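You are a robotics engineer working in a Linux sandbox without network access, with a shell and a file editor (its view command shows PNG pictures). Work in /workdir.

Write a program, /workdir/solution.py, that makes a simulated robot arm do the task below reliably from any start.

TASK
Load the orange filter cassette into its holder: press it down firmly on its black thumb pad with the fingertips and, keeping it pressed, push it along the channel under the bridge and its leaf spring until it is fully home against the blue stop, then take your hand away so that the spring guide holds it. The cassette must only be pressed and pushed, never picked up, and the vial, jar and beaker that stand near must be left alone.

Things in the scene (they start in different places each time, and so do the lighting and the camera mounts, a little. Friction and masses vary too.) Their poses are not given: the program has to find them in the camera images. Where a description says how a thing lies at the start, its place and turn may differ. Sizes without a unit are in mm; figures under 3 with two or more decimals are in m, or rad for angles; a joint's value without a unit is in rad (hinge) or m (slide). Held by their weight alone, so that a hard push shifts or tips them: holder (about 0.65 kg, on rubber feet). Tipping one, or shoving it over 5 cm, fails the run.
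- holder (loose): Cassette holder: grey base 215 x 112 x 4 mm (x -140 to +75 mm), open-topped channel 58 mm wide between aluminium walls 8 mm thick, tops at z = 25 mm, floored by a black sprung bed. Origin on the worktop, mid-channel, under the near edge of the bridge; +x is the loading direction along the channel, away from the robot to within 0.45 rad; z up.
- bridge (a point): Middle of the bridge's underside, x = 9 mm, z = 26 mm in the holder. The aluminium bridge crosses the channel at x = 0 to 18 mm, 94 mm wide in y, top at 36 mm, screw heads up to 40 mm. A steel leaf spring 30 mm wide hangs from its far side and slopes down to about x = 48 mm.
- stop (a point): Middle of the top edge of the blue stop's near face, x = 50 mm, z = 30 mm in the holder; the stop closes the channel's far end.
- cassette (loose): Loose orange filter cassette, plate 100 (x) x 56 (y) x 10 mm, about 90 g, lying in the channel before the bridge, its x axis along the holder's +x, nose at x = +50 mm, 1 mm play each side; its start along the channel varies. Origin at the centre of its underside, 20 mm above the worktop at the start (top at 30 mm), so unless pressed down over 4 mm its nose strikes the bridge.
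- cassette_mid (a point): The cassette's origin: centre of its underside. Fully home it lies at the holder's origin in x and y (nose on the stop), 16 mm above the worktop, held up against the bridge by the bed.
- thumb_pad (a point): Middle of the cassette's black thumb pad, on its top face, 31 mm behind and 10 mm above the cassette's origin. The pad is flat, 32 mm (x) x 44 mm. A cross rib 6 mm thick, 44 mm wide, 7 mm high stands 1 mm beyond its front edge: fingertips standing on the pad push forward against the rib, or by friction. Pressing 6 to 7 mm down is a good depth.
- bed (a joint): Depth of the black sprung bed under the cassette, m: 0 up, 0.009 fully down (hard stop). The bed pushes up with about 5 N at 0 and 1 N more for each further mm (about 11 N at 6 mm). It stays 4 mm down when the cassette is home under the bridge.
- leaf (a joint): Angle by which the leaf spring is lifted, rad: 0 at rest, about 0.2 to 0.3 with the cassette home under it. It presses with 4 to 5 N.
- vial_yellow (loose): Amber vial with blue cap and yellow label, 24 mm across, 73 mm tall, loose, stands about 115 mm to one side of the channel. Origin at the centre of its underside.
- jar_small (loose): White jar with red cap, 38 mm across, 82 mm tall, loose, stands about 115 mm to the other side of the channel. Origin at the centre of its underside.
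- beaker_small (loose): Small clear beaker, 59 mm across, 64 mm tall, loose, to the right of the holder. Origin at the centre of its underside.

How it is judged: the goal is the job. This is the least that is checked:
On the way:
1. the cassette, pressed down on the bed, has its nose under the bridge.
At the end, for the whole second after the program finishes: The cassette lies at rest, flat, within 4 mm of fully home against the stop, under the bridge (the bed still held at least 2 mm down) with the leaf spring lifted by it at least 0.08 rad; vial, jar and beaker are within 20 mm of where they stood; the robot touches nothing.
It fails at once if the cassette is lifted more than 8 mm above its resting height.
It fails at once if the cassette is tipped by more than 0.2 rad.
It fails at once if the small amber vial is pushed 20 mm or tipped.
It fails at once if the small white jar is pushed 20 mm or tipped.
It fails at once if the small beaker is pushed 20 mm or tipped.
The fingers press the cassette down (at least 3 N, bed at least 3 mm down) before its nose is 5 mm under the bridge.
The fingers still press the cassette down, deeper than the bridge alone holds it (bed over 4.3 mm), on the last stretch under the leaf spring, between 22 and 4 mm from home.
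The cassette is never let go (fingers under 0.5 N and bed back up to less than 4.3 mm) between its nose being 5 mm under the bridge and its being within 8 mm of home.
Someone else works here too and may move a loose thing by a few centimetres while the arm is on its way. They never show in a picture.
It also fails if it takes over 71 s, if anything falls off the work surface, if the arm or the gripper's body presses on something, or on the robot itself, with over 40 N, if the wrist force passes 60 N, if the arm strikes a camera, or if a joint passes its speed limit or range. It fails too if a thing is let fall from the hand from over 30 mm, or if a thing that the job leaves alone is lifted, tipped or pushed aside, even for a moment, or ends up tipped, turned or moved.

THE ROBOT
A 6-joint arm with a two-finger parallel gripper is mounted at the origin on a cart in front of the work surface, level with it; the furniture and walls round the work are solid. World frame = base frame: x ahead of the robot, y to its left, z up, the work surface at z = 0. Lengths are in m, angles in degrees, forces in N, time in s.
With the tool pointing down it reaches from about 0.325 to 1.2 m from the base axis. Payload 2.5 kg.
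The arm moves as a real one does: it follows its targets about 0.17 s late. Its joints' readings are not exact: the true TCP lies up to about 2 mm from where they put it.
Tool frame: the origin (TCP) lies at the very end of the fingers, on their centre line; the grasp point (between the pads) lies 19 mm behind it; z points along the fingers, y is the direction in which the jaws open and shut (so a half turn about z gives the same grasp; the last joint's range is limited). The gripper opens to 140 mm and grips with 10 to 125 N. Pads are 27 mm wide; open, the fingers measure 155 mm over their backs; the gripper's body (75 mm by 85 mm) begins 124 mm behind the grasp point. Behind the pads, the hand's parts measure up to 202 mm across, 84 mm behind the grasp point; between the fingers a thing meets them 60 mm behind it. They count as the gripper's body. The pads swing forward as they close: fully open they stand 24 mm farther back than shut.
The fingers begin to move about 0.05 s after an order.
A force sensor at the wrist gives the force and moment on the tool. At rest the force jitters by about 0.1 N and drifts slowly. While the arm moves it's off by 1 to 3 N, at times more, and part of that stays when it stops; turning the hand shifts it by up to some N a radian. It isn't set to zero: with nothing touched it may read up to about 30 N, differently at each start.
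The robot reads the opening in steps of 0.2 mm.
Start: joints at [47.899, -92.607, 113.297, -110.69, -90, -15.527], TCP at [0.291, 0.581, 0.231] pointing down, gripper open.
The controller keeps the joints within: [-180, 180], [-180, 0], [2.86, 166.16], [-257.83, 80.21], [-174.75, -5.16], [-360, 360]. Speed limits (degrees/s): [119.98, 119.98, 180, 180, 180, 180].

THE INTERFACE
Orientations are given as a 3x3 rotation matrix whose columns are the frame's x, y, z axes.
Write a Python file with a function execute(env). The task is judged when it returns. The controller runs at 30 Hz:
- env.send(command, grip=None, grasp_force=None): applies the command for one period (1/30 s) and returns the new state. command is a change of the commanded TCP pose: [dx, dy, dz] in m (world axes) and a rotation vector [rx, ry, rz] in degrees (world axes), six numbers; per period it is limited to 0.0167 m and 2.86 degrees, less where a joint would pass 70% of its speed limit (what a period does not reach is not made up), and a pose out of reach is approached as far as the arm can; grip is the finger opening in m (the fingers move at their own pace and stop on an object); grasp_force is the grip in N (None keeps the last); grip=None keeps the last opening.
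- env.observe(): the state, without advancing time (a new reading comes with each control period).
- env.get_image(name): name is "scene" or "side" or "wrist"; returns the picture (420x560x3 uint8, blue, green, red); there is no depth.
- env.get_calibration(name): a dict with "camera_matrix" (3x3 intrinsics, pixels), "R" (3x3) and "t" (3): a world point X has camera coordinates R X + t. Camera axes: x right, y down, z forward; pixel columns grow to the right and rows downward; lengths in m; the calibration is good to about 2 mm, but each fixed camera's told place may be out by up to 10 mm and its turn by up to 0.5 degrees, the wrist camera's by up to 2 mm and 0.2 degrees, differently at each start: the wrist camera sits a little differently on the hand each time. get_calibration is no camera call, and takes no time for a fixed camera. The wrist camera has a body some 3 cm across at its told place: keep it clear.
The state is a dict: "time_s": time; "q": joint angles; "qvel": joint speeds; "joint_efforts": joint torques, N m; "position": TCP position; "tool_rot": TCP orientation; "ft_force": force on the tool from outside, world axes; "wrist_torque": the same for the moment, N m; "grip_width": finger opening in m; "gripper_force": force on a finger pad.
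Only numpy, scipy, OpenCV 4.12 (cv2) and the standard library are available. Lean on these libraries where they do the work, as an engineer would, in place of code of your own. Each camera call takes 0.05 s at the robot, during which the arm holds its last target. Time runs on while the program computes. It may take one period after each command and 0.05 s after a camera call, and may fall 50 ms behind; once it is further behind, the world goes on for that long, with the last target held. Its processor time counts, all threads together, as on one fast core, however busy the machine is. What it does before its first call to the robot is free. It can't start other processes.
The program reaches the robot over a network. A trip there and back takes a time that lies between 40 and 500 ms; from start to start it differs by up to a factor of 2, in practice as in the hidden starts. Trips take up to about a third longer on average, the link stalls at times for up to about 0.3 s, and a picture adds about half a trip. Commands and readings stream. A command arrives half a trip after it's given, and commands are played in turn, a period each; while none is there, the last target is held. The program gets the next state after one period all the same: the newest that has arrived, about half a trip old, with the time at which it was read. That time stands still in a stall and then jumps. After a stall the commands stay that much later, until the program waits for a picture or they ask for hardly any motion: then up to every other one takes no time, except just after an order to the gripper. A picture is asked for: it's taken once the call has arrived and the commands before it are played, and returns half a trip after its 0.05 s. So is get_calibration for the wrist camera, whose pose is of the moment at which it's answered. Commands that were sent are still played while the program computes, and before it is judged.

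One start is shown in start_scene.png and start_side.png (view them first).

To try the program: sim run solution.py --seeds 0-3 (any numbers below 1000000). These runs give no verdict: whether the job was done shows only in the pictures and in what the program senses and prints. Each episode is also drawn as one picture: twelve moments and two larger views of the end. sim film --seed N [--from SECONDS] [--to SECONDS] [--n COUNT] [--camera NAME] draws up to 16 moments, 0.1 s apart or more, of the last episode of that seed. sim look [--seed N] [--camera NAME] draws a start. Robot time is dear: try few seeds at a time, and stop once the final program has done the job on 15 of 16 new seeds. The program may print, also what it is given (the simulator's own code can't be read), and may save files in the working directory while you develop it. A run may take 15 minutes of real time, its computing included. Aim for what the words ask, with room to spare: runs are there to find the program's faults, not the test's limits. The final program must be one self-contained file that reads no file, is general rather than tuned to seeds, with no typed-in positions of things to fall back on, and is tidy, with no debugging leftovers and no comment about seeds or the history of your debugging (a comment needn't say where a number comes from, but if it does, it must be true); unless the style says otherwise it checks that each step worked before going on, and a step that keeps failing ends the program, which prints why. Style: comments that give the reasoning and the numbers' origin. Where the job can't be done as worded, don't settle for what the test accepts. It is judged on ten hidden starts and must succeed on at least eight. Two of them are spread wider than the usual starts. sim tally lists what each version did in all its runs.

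View /workdir/start_scene.png

View /workdir/start_side.png

```bash
cd /workdir; ls -la; sim --help; sim run --help; sim look --help; sim film --help; nproc; python3 -V
```

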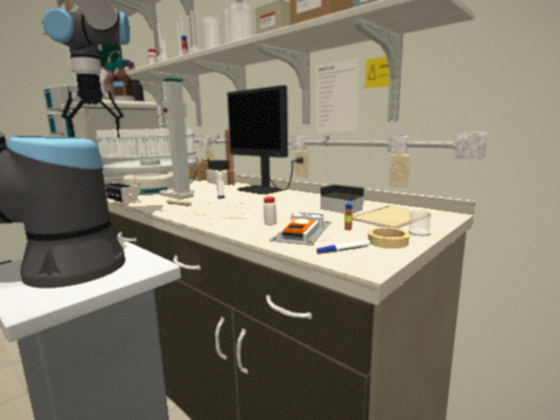

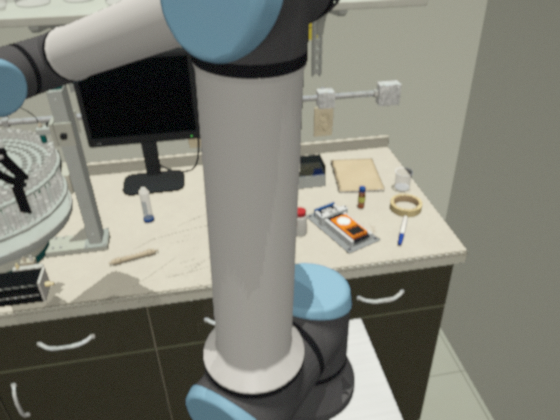

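```text
total 696
drwxr-xr-x  3 agent agent   4096 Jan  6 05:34 .
drwxr-xr-x 23 root  root    4096 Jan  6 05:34 ..
drwxr-xr-x  2 agent agent   4096 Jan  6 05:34 pics
-rw-r--r--  1 agent agent 375897 Jan  1  1970 start_scene.png
-rw-r--r--  1 agent agent 323572 Jan  1  1970 start_side.png
usage: sim [-h] {run,look,film,tally} ...

positional arguments:
  {run,look,film,tally}

options:
  -h, --help            show this help message and exit
usage: sim run [-h] [--seeds SEEDS] [--film] program

positional arguments:
  program

options:
  -h, --help     show this help message and exit
  --seeds SEEDS
  --film
usage: sim look [-h] [--seed SEED] [--camera CAMERA]

options:
  -h, --help       show this help message and exit
  --seed SEED
  --camera CAMERA
usage: sim film [-h] [--seed SEED] [--from START] [--to STOP] [--n N]
                [--camera CAMERA]

options:
  -h, --help       show this help message and exit
  --seed SEED
  --from START
  --to STOP
  --n N
  --camera CAMERA
4
Python 3.13.15
```

```bash
cd /workdir; mkdir -p dev; cat > dev/probe.py <<'E'
import numpy as np, cv2, pickle, time
def execute(env):
    np.set_printoptions(precision=4,suppress=True)
    s=env.observe(); print(s)
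    d={'s':s}
    for n in ['scene','side','wrist']:
        c=env.get_calibration(n); im=env.get_image(n); d[n]=(c,im)
        R=np.array(c['R']);t=np.array(c['t'])
        print(n,c,-R.T@t, env.observe()['time_s'])
    pickle.dump(d,open('/workdir/dev/p_%d.pkl'%int(time.time()*1000),'wb'))
E
sim run dev/probe.py --seeds 0-1; ls dev pics; for s in 2 3 4 5; do sim look --seed $s; done
```

```text
seed 0: ran (2.75 s)
  peaks (forces smoothed over 0.04 s; joint_speed as a share of its limit): {'wrist_N': 0.03, 'joint_speed': 0.0}
  printed:
    {'time_s': 0.0, 'q': array([  47.8981,  -92.6078,  113.299 , -110.6893,  -90.0003,  -15.5302]), 'qvel': array([ 0.0448, -0.0328, -0.1721, -0.0005, -0.1454,  0.0032]), 'joint_efforts': array([  0.0175, -40.1059, -44.7078,  -4.2825,  -0.0136,   0.0083]), 'position': array([0.2908, 0.5813, 0.2312]), 'tool_rot': array([[ 0.4473,  0.8944, -0.    ],
           [ 0.8944, -0.4473, -0.    ],
           [-0.    , -0.    , -1.    ]]), 'ft_force': array([  3.8982,   7.5762, -12.6955]), 'wrist_torque': array([ 0.1769, -0.2227, -0.0777]), 'gripper_force': 0.0, 'grip_width': 0.13991900000000002}
    scene {'camera_matrix': array([[342.4484,   0.    , 276.6443],
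           [  0.    , 342.4484, 207.3719],
           [  0.    ,   0.    ,   1.    ]]), 'R': array([[ 0.6639, -0.747 , -0.0348],
           [-0.1667, -0.1025, -0.9807],
           [ 0.729 ,  0.6568, -0.1926]]), 't': array([-0.4339,  0.1318,  0.7345])} [-0.2255 -0.7931  0.2556] 0.2667
    side {'camera_matrix': array([[514.322 ,   0.    , 294.5112],
           [  0.    , 514.322 , 205.9913],
           [  0.    ,   0.    ,   1.    ]]), 'R': array([[-0.2039, -0.9788, -0.0178],
           [-0.5431,  0.1282, -0.8298],
           [ 0.8146, -0.1596, -0.5577]]), 't': array([0.0139, 0.3405, 1.0568])} [-0.6731  0.1385  0.8722] 0.6583
    wrist {'camera_matrix': array([[296.1661,   0.    , 279.6734],
           [  0.    , 296.1661, 206.3712],
           [  0.    ,   0.    ,   1.    ]]), 'R': array([[ 0.894 , -0.4481, -0.0015],
           [-0.4363, -0.8711,  0.2257],
           [-0.1024, -0.2011, -0.9742]]), 't': array([0.0162, 0.6043, 0.6077])} [0.3114 0.6558 0.4557] 1.3167
seed 1: ran (3.89 s)
  peaks (forces smoothed over 0.04 s; joint_speed as a share of its limit): {'wrist_N': 0.03, 'joint_speed': 0.0}
  printed:
    {'time_s': 0.0, 'q': array([  47.8995,  -92.6065,  113.297 , -110.6907,  -89.9998,  -15.5264]), 'qvel': array([-0.0212,  0.0137, -0.158 ,  0.0352,  0.0381,  0.0864]), 'joint_efforts': array([  0.0221, -40.1334, -44.6974,  -4.2794,   0.0096,   0.0195]), 'position': array([0.2908, 0.5813, 0.2312]), 'tool_rot': array([[ 0.4474,  0.8944,  0.    ],
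           [ 0.8944, -0.4474,  0.    ],
           [ 0.    , -0.    , -1.    ]]), 'ft_force': array([ 1.1514, -7.1628, -3.2721]), 'wrist_torque': array([-0.0685,  0.0369, -0.0932]), 'gripper_force': 0.0, 'grip_width': 0.13991900000000002}
    scene {'camera_matrix': array([[342.4484,   0.    , 276.6443],
           [  0.    , 342.4484, 207.3719],
           [  0.    ,   0.    ,   1.    ]]), 'R': array([[ 0.6663, -0.7457, -0.0045],
           [-0.1493, -0.1274, -0.9806],
           [ 0.7306,  0.654 , -0.1962]]), 't': array([-0.4374,  0.12  ,  0.7075])} [-0.2076 -0.7735  0.2545] 0.475
    side {'camera_matrix': array([[514.322 ,   0.    , 294.5112],
           [  0.    , 514.322 , 205.9913],
           [  0.    ,   0.    ,   1.    ]]), 'R': array([[-0.214 , -0.9768, -0.0057],
           [-0.5618,  0.1278, -0.8173],
           [ 0.7991, -0.1717, -0.5762]]), 't': array([0.0046, 0.3457, 1.0645])} [-0.6554  0.1431  0.8959] 1.0583
    wrist {'camera_matrix': array([[296.1661,   0.    , 279.6734],
           [  0.    , 296.1661, 206.3712],
           [  0.    ,   0.    ,   1.    ]]), 'R': array([[ 0.894 , -0.4481, -0.0015],
           [-0.4363, -0.8711,  0.2257],
           [-0.1024, -0.2011, -0.9742]]), 't': array([0.0162, 0.6043, 0.6077])} [0.3114 0.6558 0.4557] 2.3917
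2 run
dev:
p_1799213662159.pkl
p_1799213662758.pkl
probe.py

pics:
picture: /workdir/pics/look_1.png
picture: /workdir/pics/look_2.png
picture: /workdir/pics/look_3.png
picture: /workdir/pics/look_4.png
```

```bash
cd /workdir; python3 -c "
import pickle,glob,cv2,numpy as np
rows=[]
for f in sorted(glob.glob('dev/p_*.pkl')):
    d=pickle.load(open(f,'rb')); rows.append(np.hstack([d[n][1] for n in ['scene','side','wrist']]))
cv2.imwrite('dev/a.png',np.vstack(rows))
ims=[cv2.imread('pics/look_%d.png'%i) for i in range(1,5)];print(ims[0].shape)
cv2.imwrite('dev/b.png',np.vstack([np.hstack(ims[:2]),np.hstack(ims[2:])]))
"
```

View /workdir/dev/a.png

View /workdir/dev/b.png

```text
(420, 560, 3)
```

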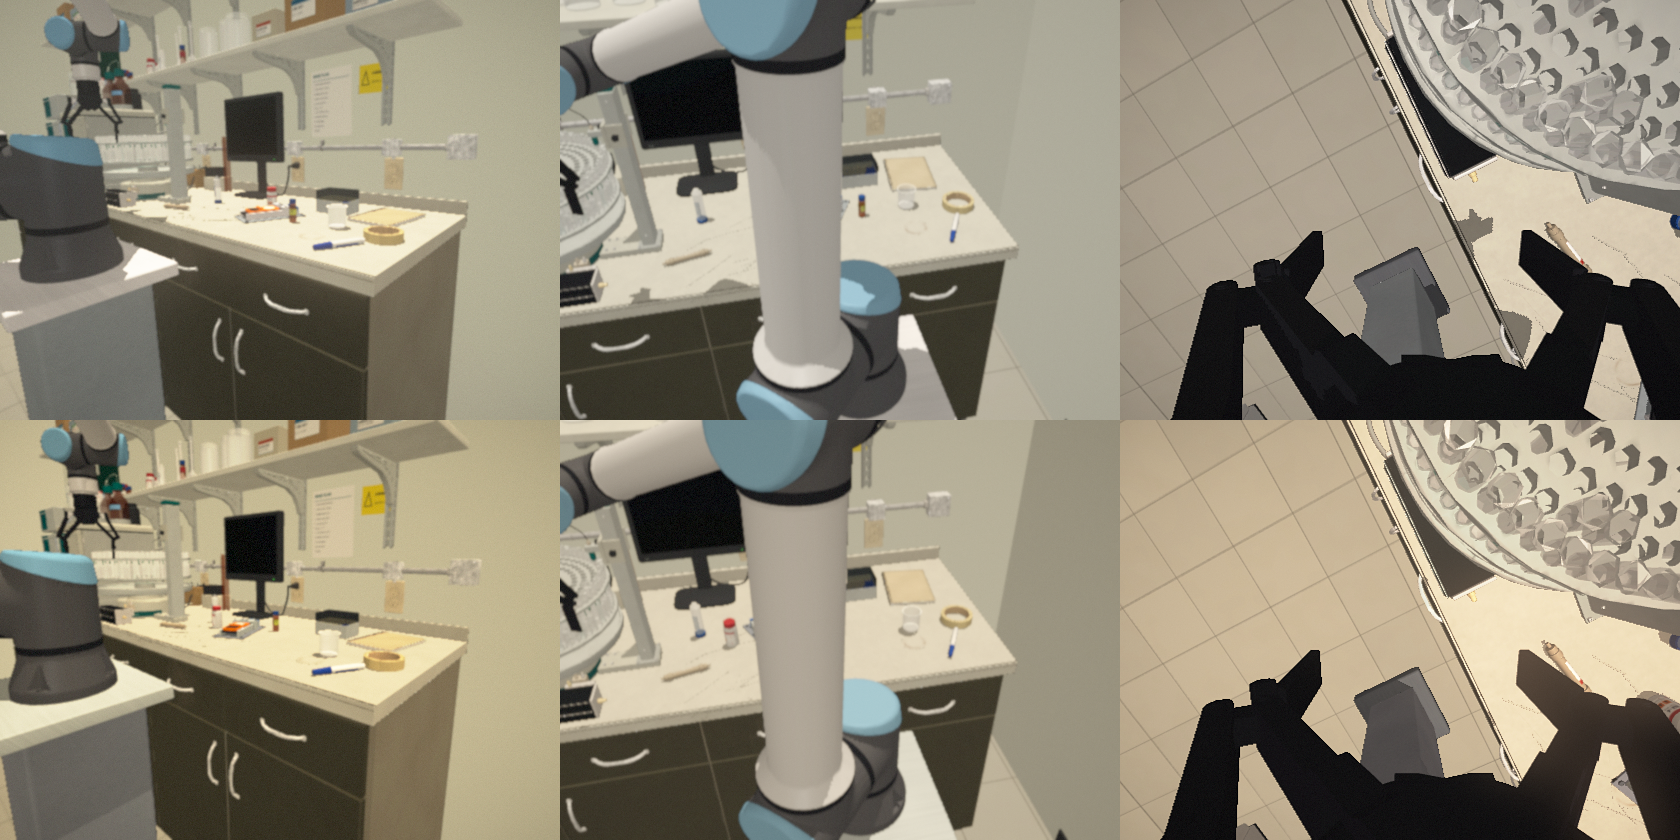

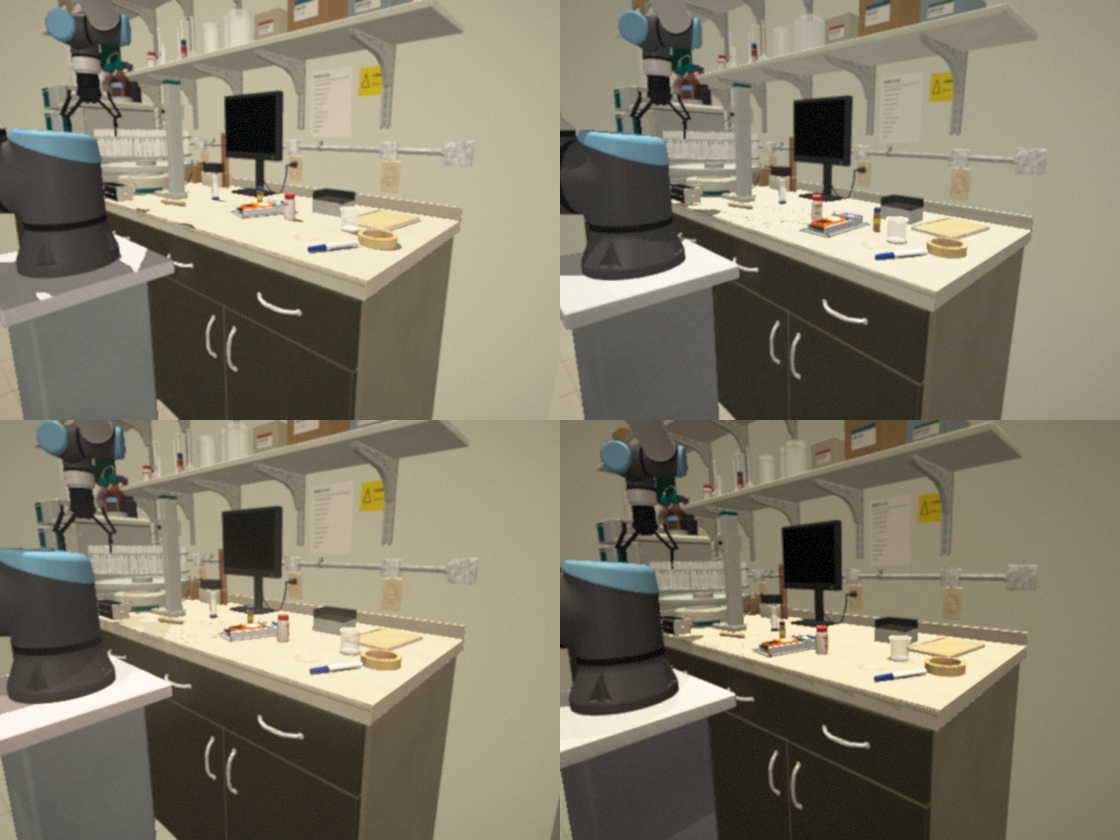

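```bash
cd /workdir; cat > dev/geo.py <<'E'
import pickle,glob,cv2,numpy as np
np.set_printoptions(precision=3,suppress=True)
d=pickle.load(open(sorted(glob.glob('dev/p_*.pkl'))[0],'rb'))
def ray(n,u,v):
    c=d[n][0];R=c['R'];o=-R.T@c['t'];return o,R.T@np.linalg.solve(c['camera_matrix'],[u,v,1])
def pl(n,u,v,z=0,ax=2):
    o,r=ray(n,u,v);return o+r*(z-o[ax])/r[ax]
print('cass',pl('scene',258,213,.03))
print('post base',pl('scene',180,201),pl('side',648-560,245))
p=pl('side',648-560,245); print('post top',pl('scene',172,87,p[1],1))
print('monitor',pl('side',708-560,185),pl('scene',260,194))
p=pl('side',708-560,185); print('mon top',pl('scene',283,93,p[0]-.03,0),pl('scene',225,98,p[0]-.03,0),pl('scene',283,163,p[0]-.03,0))
print('corners',pl('side',1017-560,247),pl('side',943-560,143),pl('side',0,310),pl('scene',375,278),pl('scene',466,213))
w=pl('side',943-560,143)[0]
print('shelf wall',pl('scene',470,36,w+.03,0), 'front',pl('scene',425,2,pl('scene',470,36,w+.03,0)[1],1))
print('beaker',pl('side',906-560,203), 'tape',pl('side',958-560,205))
big=[cv2.resize(d['scene'][1][170:260,200:420],None,fx=5,fy=5,interpolation=cv2.INTER_CUBIC)]
for f in ['pics/look_%d.png'%i for i in (1,4)]: big.append(cv2.resize(cv2.imread(f)[170:260,170:390],None,fx=5,fy=5,interpolation=cv2.INTER_CUBIC))
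cv2.imwrite('dev/a.png',np.vstack(big))
E
python3 dev/geo.py
```

View /workdir/dev/a.png

```text
cass [ 0.528 -0.034  0.03 ]
post base [0.621 0.558 0.   ] [0.543 0.484 0.   ]
post top [0.585 0.484 0.481]
monitor [0.831 0.33  0.   ] [0.953 0.375 0.   ]
mon top [0.801 0.079 0.429] [0.801 0.415 0.445] [0.801 0.09  0.167]
corners [ 0.306 -0.497  0.   ] [ 0.934 -0.514  0.   ] [0.329 0.659 0.   ] [ 0.334 -0.527  0.   ] [ 1.001 -0.522  0.   ]
shelf wall [ 0.964 -0.506  0.535] front [ 0.586 -0.506  0.532]
beaker [ 0.581 -0.268  0.   ] tape [ 0.534 -0.417  0.   ]
```

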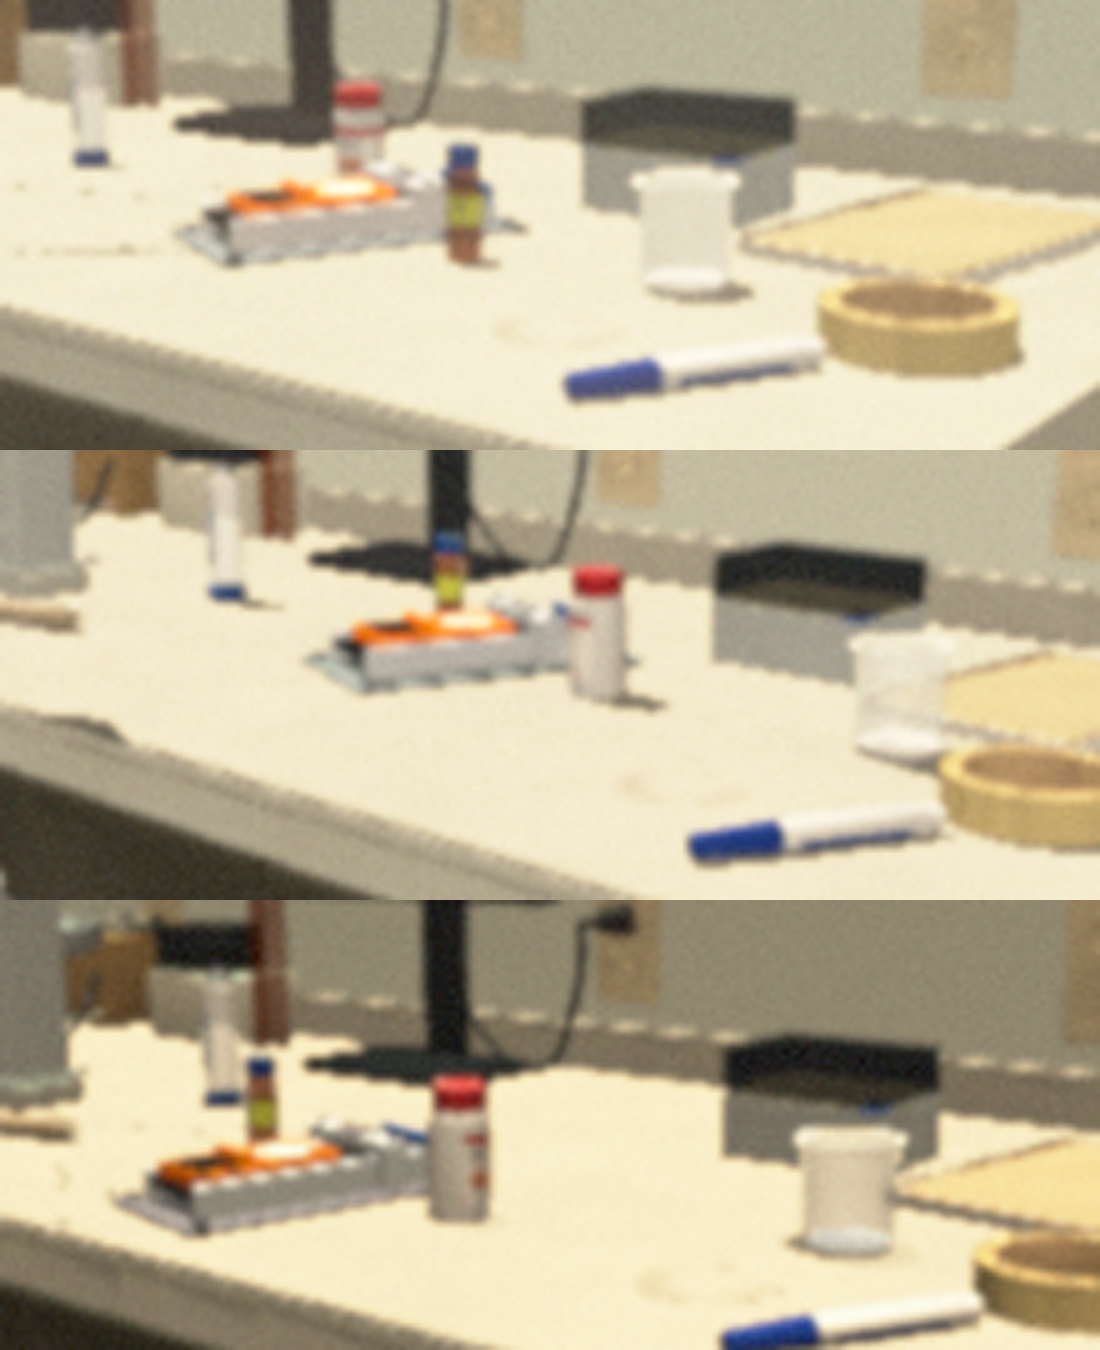

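```bash
cd /workdir; cat > dev/probe2.py <<'E'
import numpy as np, cv2, pickle, time
from scipy.spatial.transform import Rotation as Rot
def down(y): return np.array([[np.cos(y),np.sin(y),0],[np.sin(y),-np.cos(y),0],[0,0,-1]])
def execute(env):
    np.set_printoptions(precision=4,suppress=True)
    s=env.observe(); P=[s['position'].copy(),np.arctan2(s['tool_rot'][1,0],s['tool_rot'][0,0])]
    D=[]
    def shot(n):
        im=env.get_image(n); c=env.get_calibration(n); D.append((n,im,c,env.observe())); return im,c
    def move(p,y,T,w=15):
        n=int(T*30); p0,y0=P; a=0
        for i in range(1,n+1):
            u=i/n; b=u**3*(10-15*u+6*u*u)
            s=env.send(np.r_[(p-p0)*(b-a),0,0,np.degrees(y-y0)*(b-a)],grip=0,grasp_force=60); a=b
        for i in range(w): s=env.send(np.zeros(6))
        P[:]=[p,y]; print(s['time_s'],s['position']-p,s['ft_force'],s['grip_width'],s['q'])
    im,c=shot('scene')
    h=cv2.cvtColor(im,cv2.COLOR_BGR2HSV); m=cv2.inRange(h,(5,170,150),(20,255,255)); m[:190]=0
    n,l,st,ce=cv2.connectedComponentsWithStats(cv2.dilate(m,np.ones((3,3)))); k=1+st[1:,4].argmax()
    R=c['R'];o=-R.T@c['t'];r=R.T@np.linalg.solve(c['camera_matrix'],[*ce[k],1]);X=o+r*(.03-o[2])/r[2];print(X)
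    move(np.array([.30,.33,.23]),.7,1.8,0)
    move(np.array([X[0]-.07,X[1],.17]),0,2.2); shot('wrist');shot('side');shot('scene')
    move(np.array([X[0]-.04,X[1],.11]),0,1.2); shot('wrist')
    move(np.array([X[0]-.04,X[1],.065]),0,1.2); shot('wrist');shot('side');shot('scene')
    pickle.dump(D,open('/workdir/dev/q_%d.pkl'%int(time.time()*1000),'wb'))
E
sim run dev/probe2.py --seeds 0-1; python3 -c "
import pickle,glob,cv2,numpy as np
rows=[]
for f in sorted(glob.glob('dev/q_*.pkl')):
    d=pickle.load(open(f,'rb')); rows.append(np.hstack([d[n][1] for n in [1,4,5]]))
    rows.append(np.hstack([d[n][1] for n in [3,6,7]]))
cv2.imwrite('dev/a.png',np.vstack(rows))"
```

View /workdir/dev/a.png

```text
seed 0: ran (13.14 s)
  peaks (forces smoothed over 0.04 s; joint_speed as a share of its limit): {'wrist_N': 0.75, 'joint_speed': 0.33}
  printed:
    [0.5805 0.0061 0.03  ]
    2.0833 [-0.0006  0.0258  0.0004] [  4.4206   6.69   -12.6947] 0.0 [  27.9438 -112.8911  128.6315 -105.7522  -90.0017  -14.5684]
    4.7917 [-0.0001  0.0002  0.    ] [  5.4031   6.0624 -12.8205] 0.0 [ -19.2219 -104.8186  130.0217 -115.2021  -90.0016  -19.2433]
    7.9583 [-0.0001  0.      0.0002] [  5.5196   6.1976 -12.6998] 0.0 [ -18.1313  -97.7533  131.5736 -123.8186  -89.9997  -18.1298]
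    10.2833 [-0.      0.0001  0.0001] [  5.6185   6.1705 -12.7311] 0.0 [ -18.1262  -94.2933  134.2545 -129.9563  -89.9984  -18.1237]
seed 1: ran (15.97 s)
  peaks (forces smoothed over 0.04 s; joint_speed as a share of its limit): {'wrist_N': 0.71, 'joint_speed': 0.26}
  printed:
    [0.5438 0.0901 0.03  ]
    2.2 [-0.0026  0.0864  0.0009] [ 1.8182 -6.4098 -4.612 ] 0.0 [  34.5871 -107.2976  125.144  -107.8479  -90.0004  -13.5803]
    4.9667 [-0.0011  0.0014  0.0004] [-0.2463 -7.9484 -3.2848] 0.0 [ -10.225  -108.3271  132.3082 -113.9827  -90.0036  -10.4696]
    9.1583 [-0.0012 -0.      0.0021] [-0.223  -7.238  -3.2056] 0.0 [  -9.7617 -101.2538  134.093  -122.8259  -90.0007   -9.7603]
    11.9833 [-0.0001  0.      0.0012] [-0.0155 -7.6866 -3.5036] 0.0 [  -9.7376  -97.521   136.8752 -129.3424  -90.0003   -9.7379]
seed 0 drawn, picture: /workdir/pics/film_4_0.png
seed 1 drawn, picture: /workdir/pics/film_4_1.png
2 run
```

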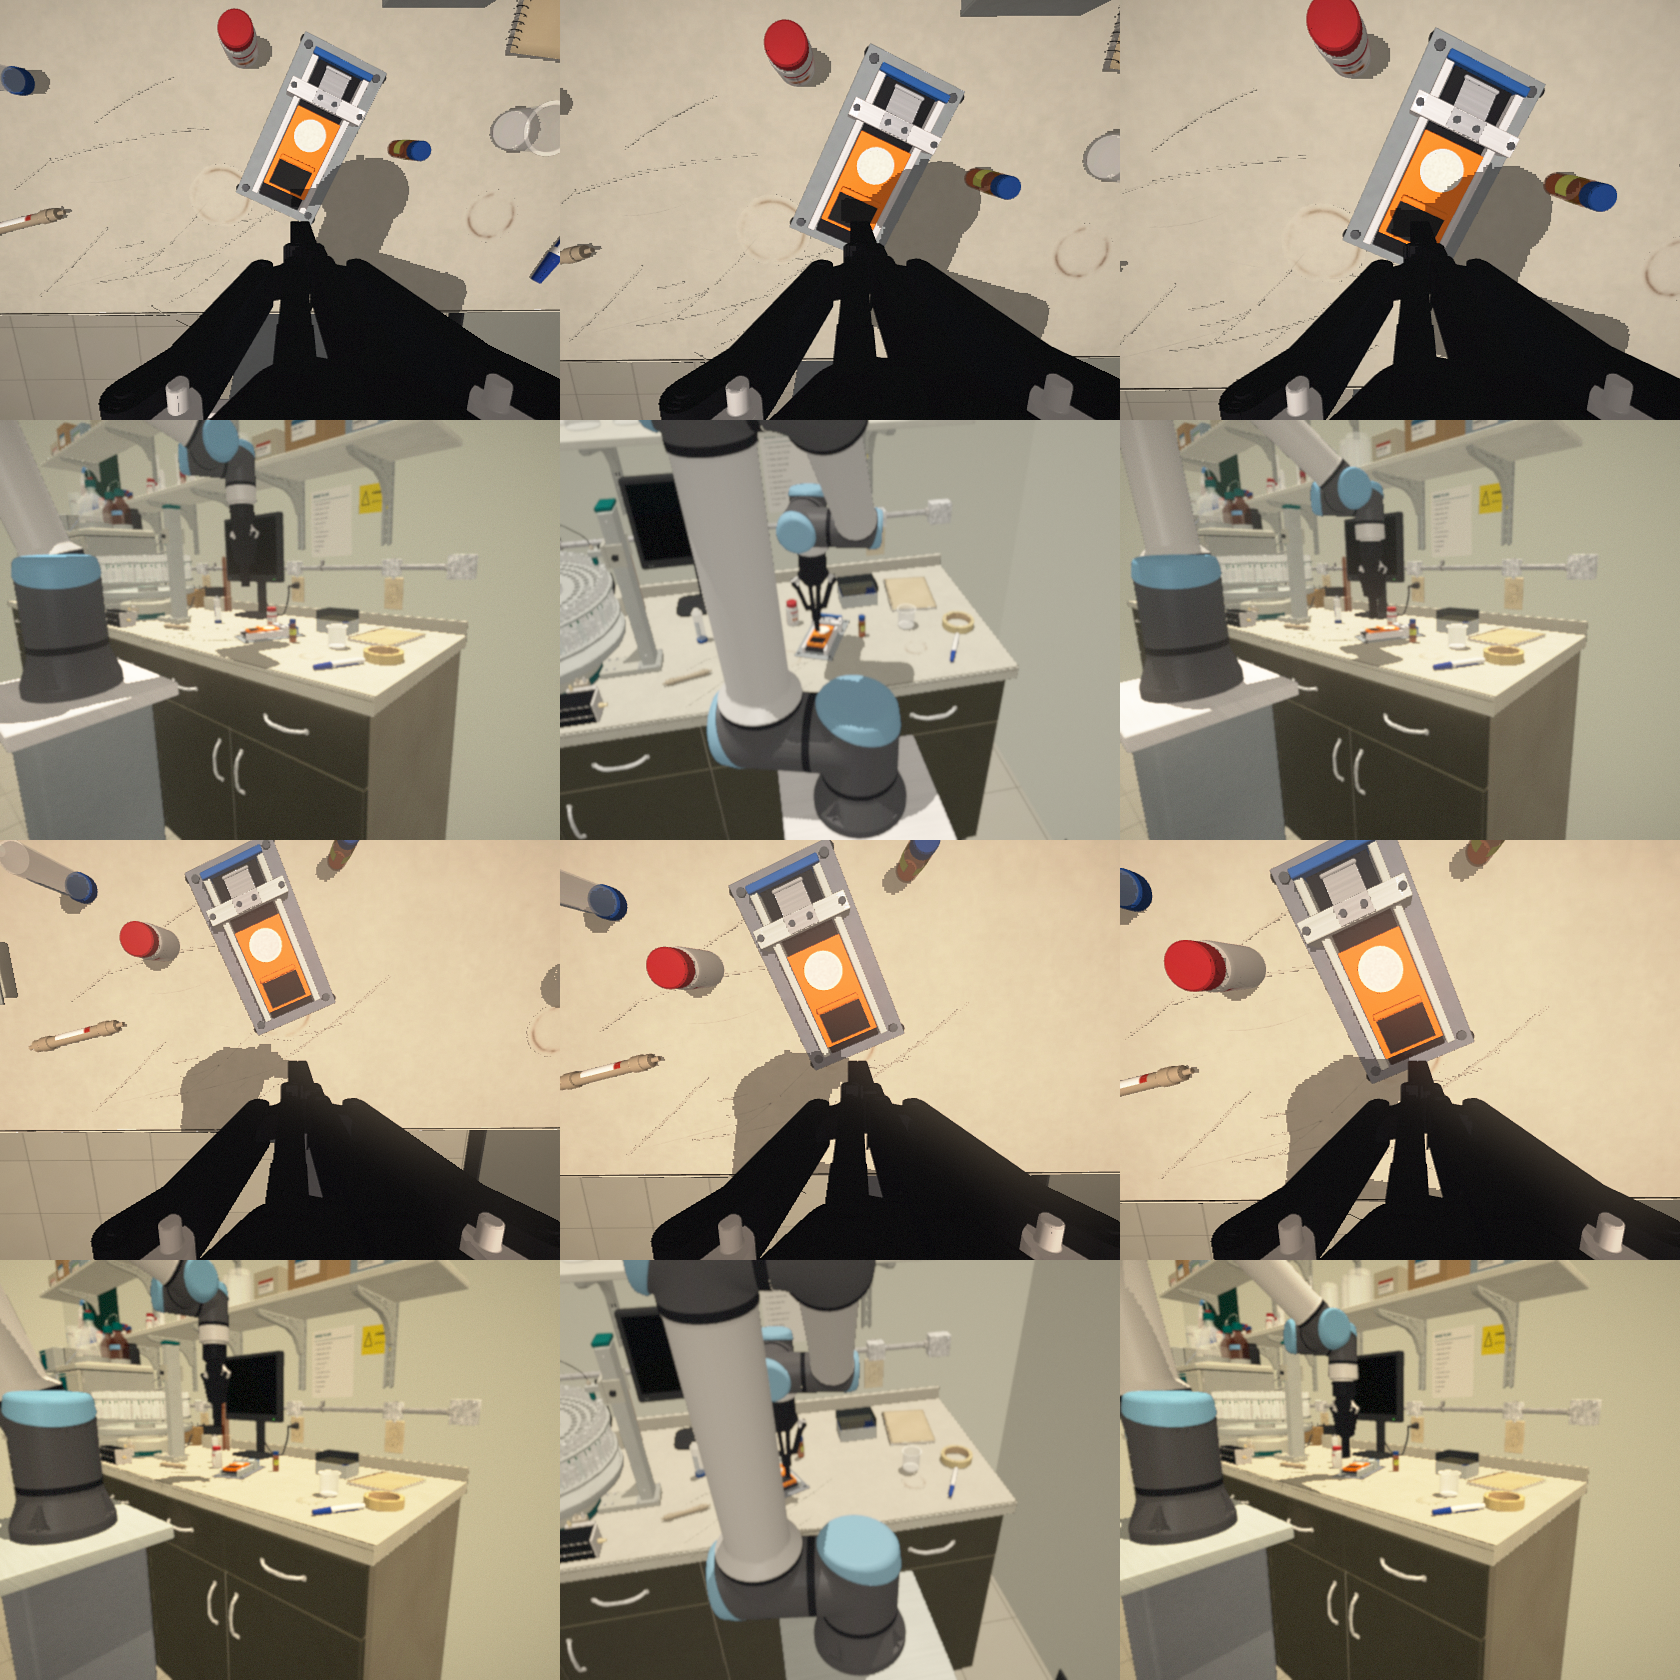

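```bash
cd /workdir; cat > dev/rect.py <<'E'
import pickle,glob,cv2,numpy as np
np.set_printoptions(precision=4,suppress=True)
rows=[]
for f in sorted(glob.glob('dev/q_*.pkl')):
    d=pickle.load(open(f,'rb')); row=[]
    for i in (1,4,5):
        _,im,c,s=d[i]; K,R,t=c['camera_matrix'],c['R'],c['t']
        print(s['tool_rot'].T@(-R.T@t-s['position']), (R@s['tool_rot']).ravel())
        H=K@np.c_[R[:,:2],R[:,2]*.03+t]
        h=cv2.cvtColor(im,cv2.COLOR_BGR2HSV); m=cv2.inRange(h,(5,170,70),(20,255,255))
        n,l,st,ce=cv2.connectedComponentsWithStats(m); k=1+st[1:,4].argmax()
        p=cv2.perspectiveTransform(np.argwhere(l==k)[:,::-1].astype(np.float32)[None],np.linalg.inv(H))[0]
        (cx,cy),(w,hh),a=cv2.minAreaRect(p*1000)
        if w<hh: a-=90
        a=(a+90)%180-90
        print(cx,cy,w,hh,a);a=np.radians(a)
        A=np.array([[np.cos(a),-np.sin(a),cx/1e3],[np.sin(a),np.cos(a),cy/1e3],[0,0,1]])@np.array([[0,-.25e-3,.15],[-.25e-3,0,.065],[0,0,1]])
        row.append(cv2.warpPerspective(im,H@A,(520,900),flags=cv2.WARP_INVERSE_MAP|cv2.INTER_CUBIC))
    rows.append(np.hstack(row))
cv2.imwrite('dev/a.png',np.vstack(rows))
E
python3 dev/rect.py
```

View /workdir/dev/a.png

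```text
[ 0.0759 -0.0149 -0.2245] [-0.0009  1.      0.0015 -0.9742 -0.0005 -0.2257 -0.2257 -0.0017  0.9742]
567.2061157226562 -3.8414306640625 55.89391326904297 100.45211029052734 -24.74034881591797
[ 0.0758 -0.0149 -0.2245] [-0.0009  1.      0.0015 -0.9742 -0.0005 -0.2257 -0.2257 -0.0017  0.9742]
567.1543579101562 -4.217498779296875 56.045475006103516 100.61007690429688 -24.796051025390625
[ 0.0759 -0.0149 -0.2245] [-0.0009  1.      0.0015 -0.9742 -0.0005 -0.2257 -0.2257 -0.0017  0.9742]
567.0263671875 -4.4593048095703125 56.29411697387695 100.49269104003906 -24.73883819580078
[ 0.0759 -0.0149 -0.2245] [-0.0009  1.      0.0015 -0.9742 -0.0005 -0.2257 -0.2257 -0.0017  0.9742]
564.8543701171875 112.99625396728516 99.70487213134766 55.59933090209961 23.177818298339844
[ 0.0758 -0.0149 -0.2245] [-0.0009  1.      0.0015 -0.9742 -0.0005 -0.2257 -0.2257 -0.0017  0.9742]
564.7448120117188 112.49513244628906 99.75688171386719 55.699928283691406 23.349285125732422
[ 0.0758 -0.0149 -0.2245] [-0.0008  1.      0.0015 -0.9742 -0.0005 -0.2257 -0.2257 -0.0017  0.9742]
564.73388671875 112.26512908935547 99.92903137207031 55.72195053100586 23.376941680908203
```

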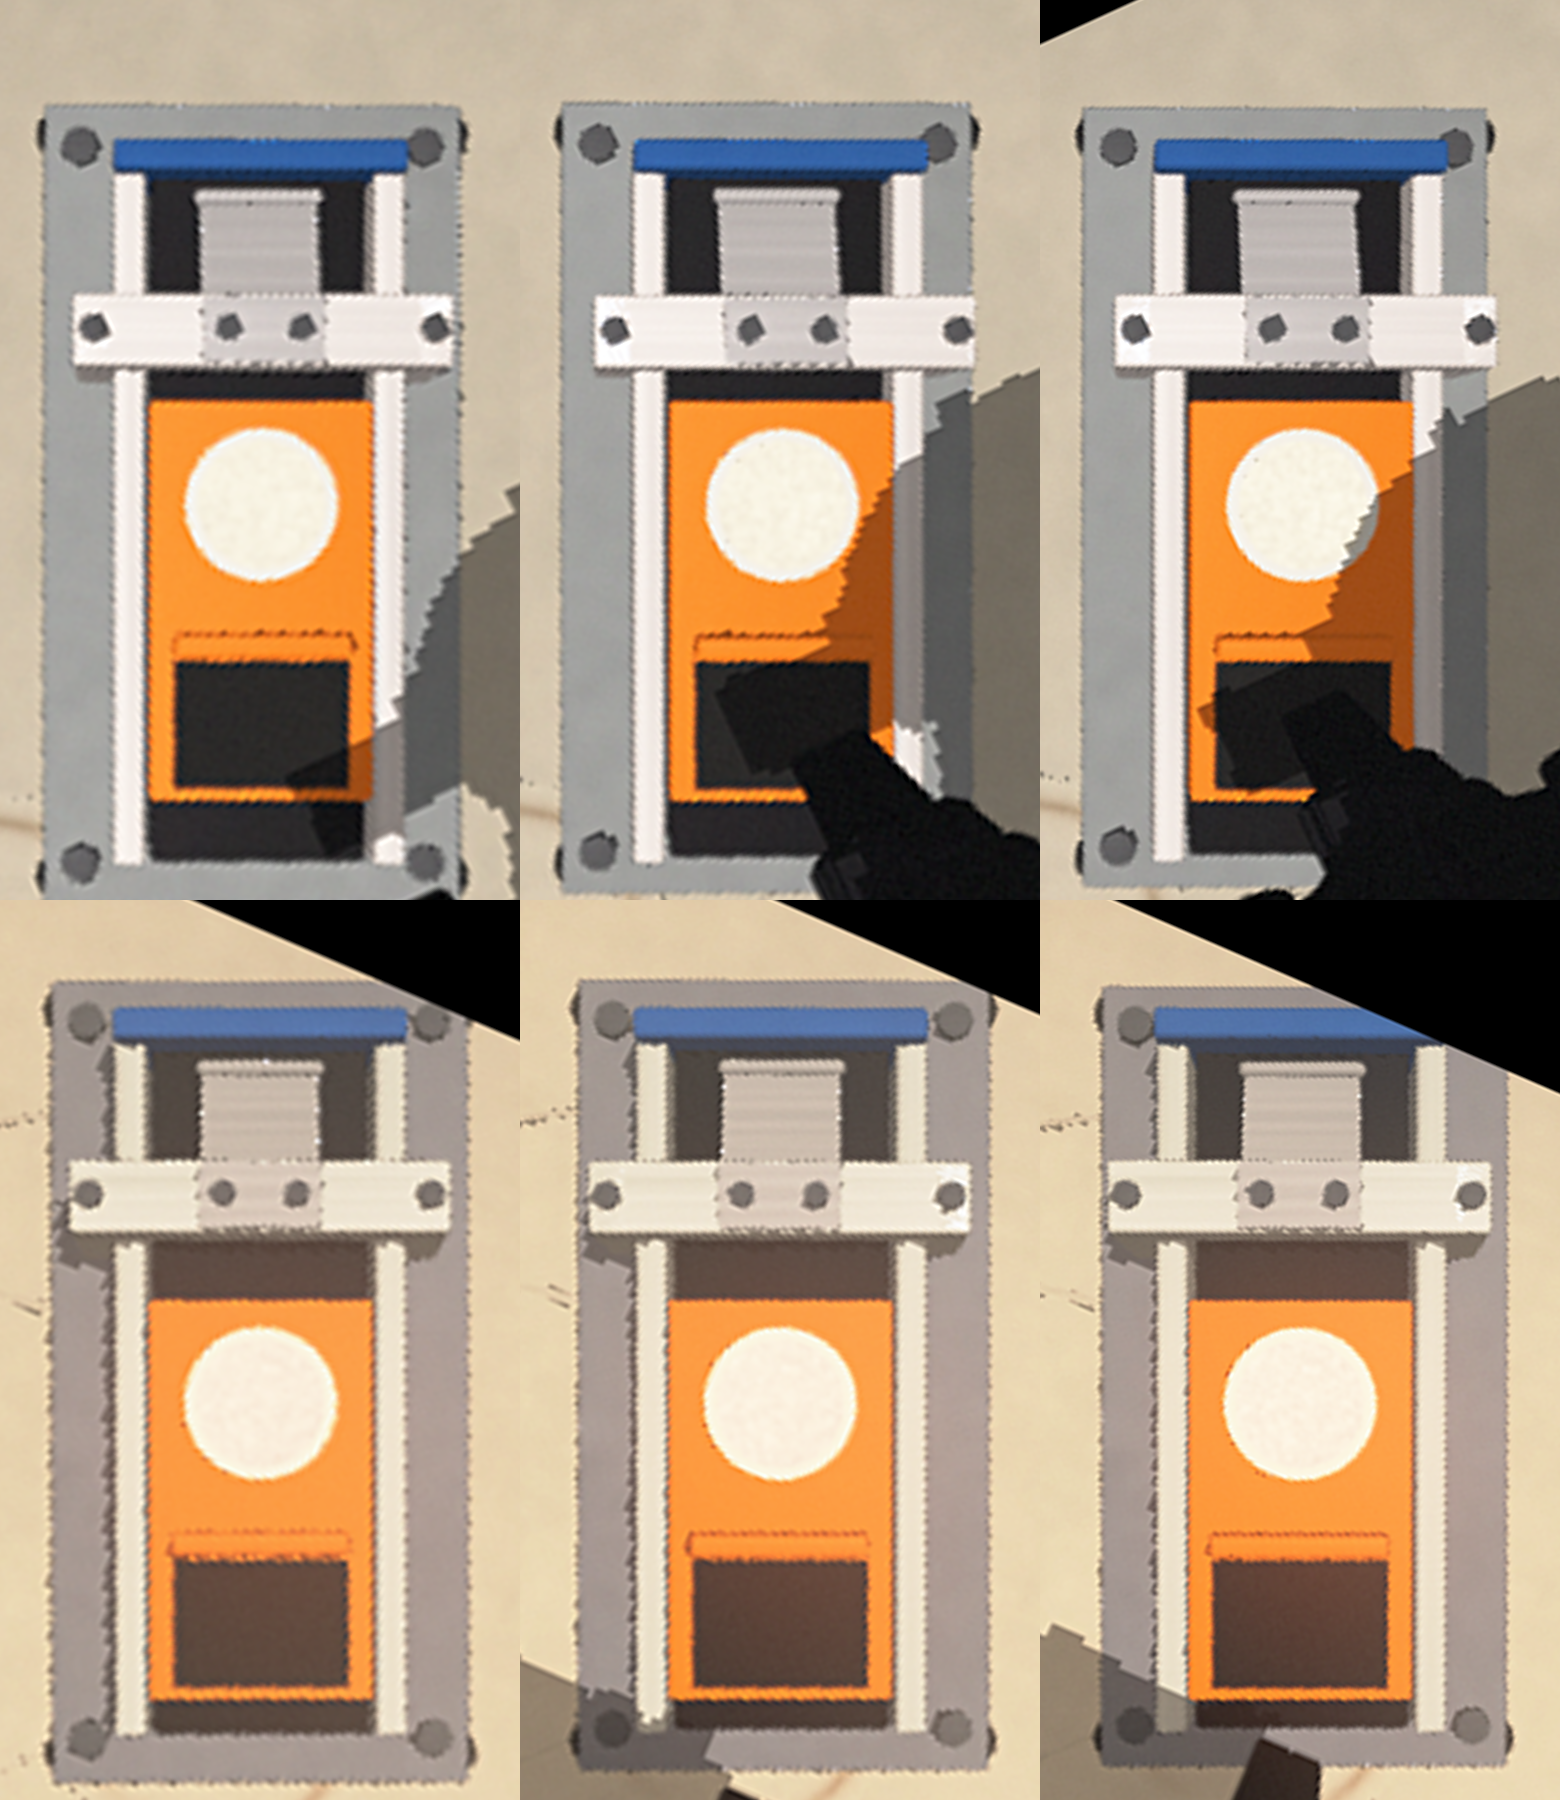

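```bash
cd /workdir; python3 -c "
import pickle,glob,cv2,numpy as np
d=pickle.load(open(sorted(glob.glob('dev/p_*.pkl'))[1],'rb'))
a=cv2.resize(d['scene'][1][:140,100:500],None,fx=4,fy=4,interpolation=cv2.INTER_CUBIC)
b=cv2.resize(d['side'][1][:140,100:500],None,fx=4,fy=4,interpolation=cv2.INTER_CUBIC)
cv2.imwrite('dev/a.png',np.vstack([a,b]))
q=[pickle.load(open(f,'rb')) for f in sorted(glob.glob('dev/q_*.pkl'))]
for k,pts in ((0,[(305,185),(322,200),(285,215),(360,68),(100,100),(430,180),(440,188),(315,165)]),(1,[(280,160),(285,185),(225,30),(100,250),(262,128),(110,128)])):
    im=q[k][5 if k==0 else 4][1];h=cv2.cvtColor(im,cv2.COLOR_BGR2HSV)
    for u,v in pts: print(k,u,v,im[v,u],h[v,u])
"
```

View /workdir/dev/a.png

```text
0 305 185 [175 215 249] [ 16  76 249]
0 322 200 [ 24  77 159] [ 12 217 159]
0 285 215 [20 19 21] [165  24  21]
0 360 68 [166 101  54] [107 172 166]
0 100 100 [166 188 202] [ 18  45 202]
0 430 180 [30 50 98] [  9 177  98]
0 440 188 [ 56 127 130] [ 29 145 130]
0 315 165 [231 245 250] [ 22  19 250]
1 280 160 [ 62 147 253] [ 13 192 253]
1 285 185 [55 64 89] [ 8 97 89]
1 225 30 [170 118  88] [109 123 170]
1 100 250 [179 215 234] [ 20  60 234]
1 262 128 [224 241 252] [ 18  28 252]
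1 110 128 [ 53  55 209] [  0 190 209]
```

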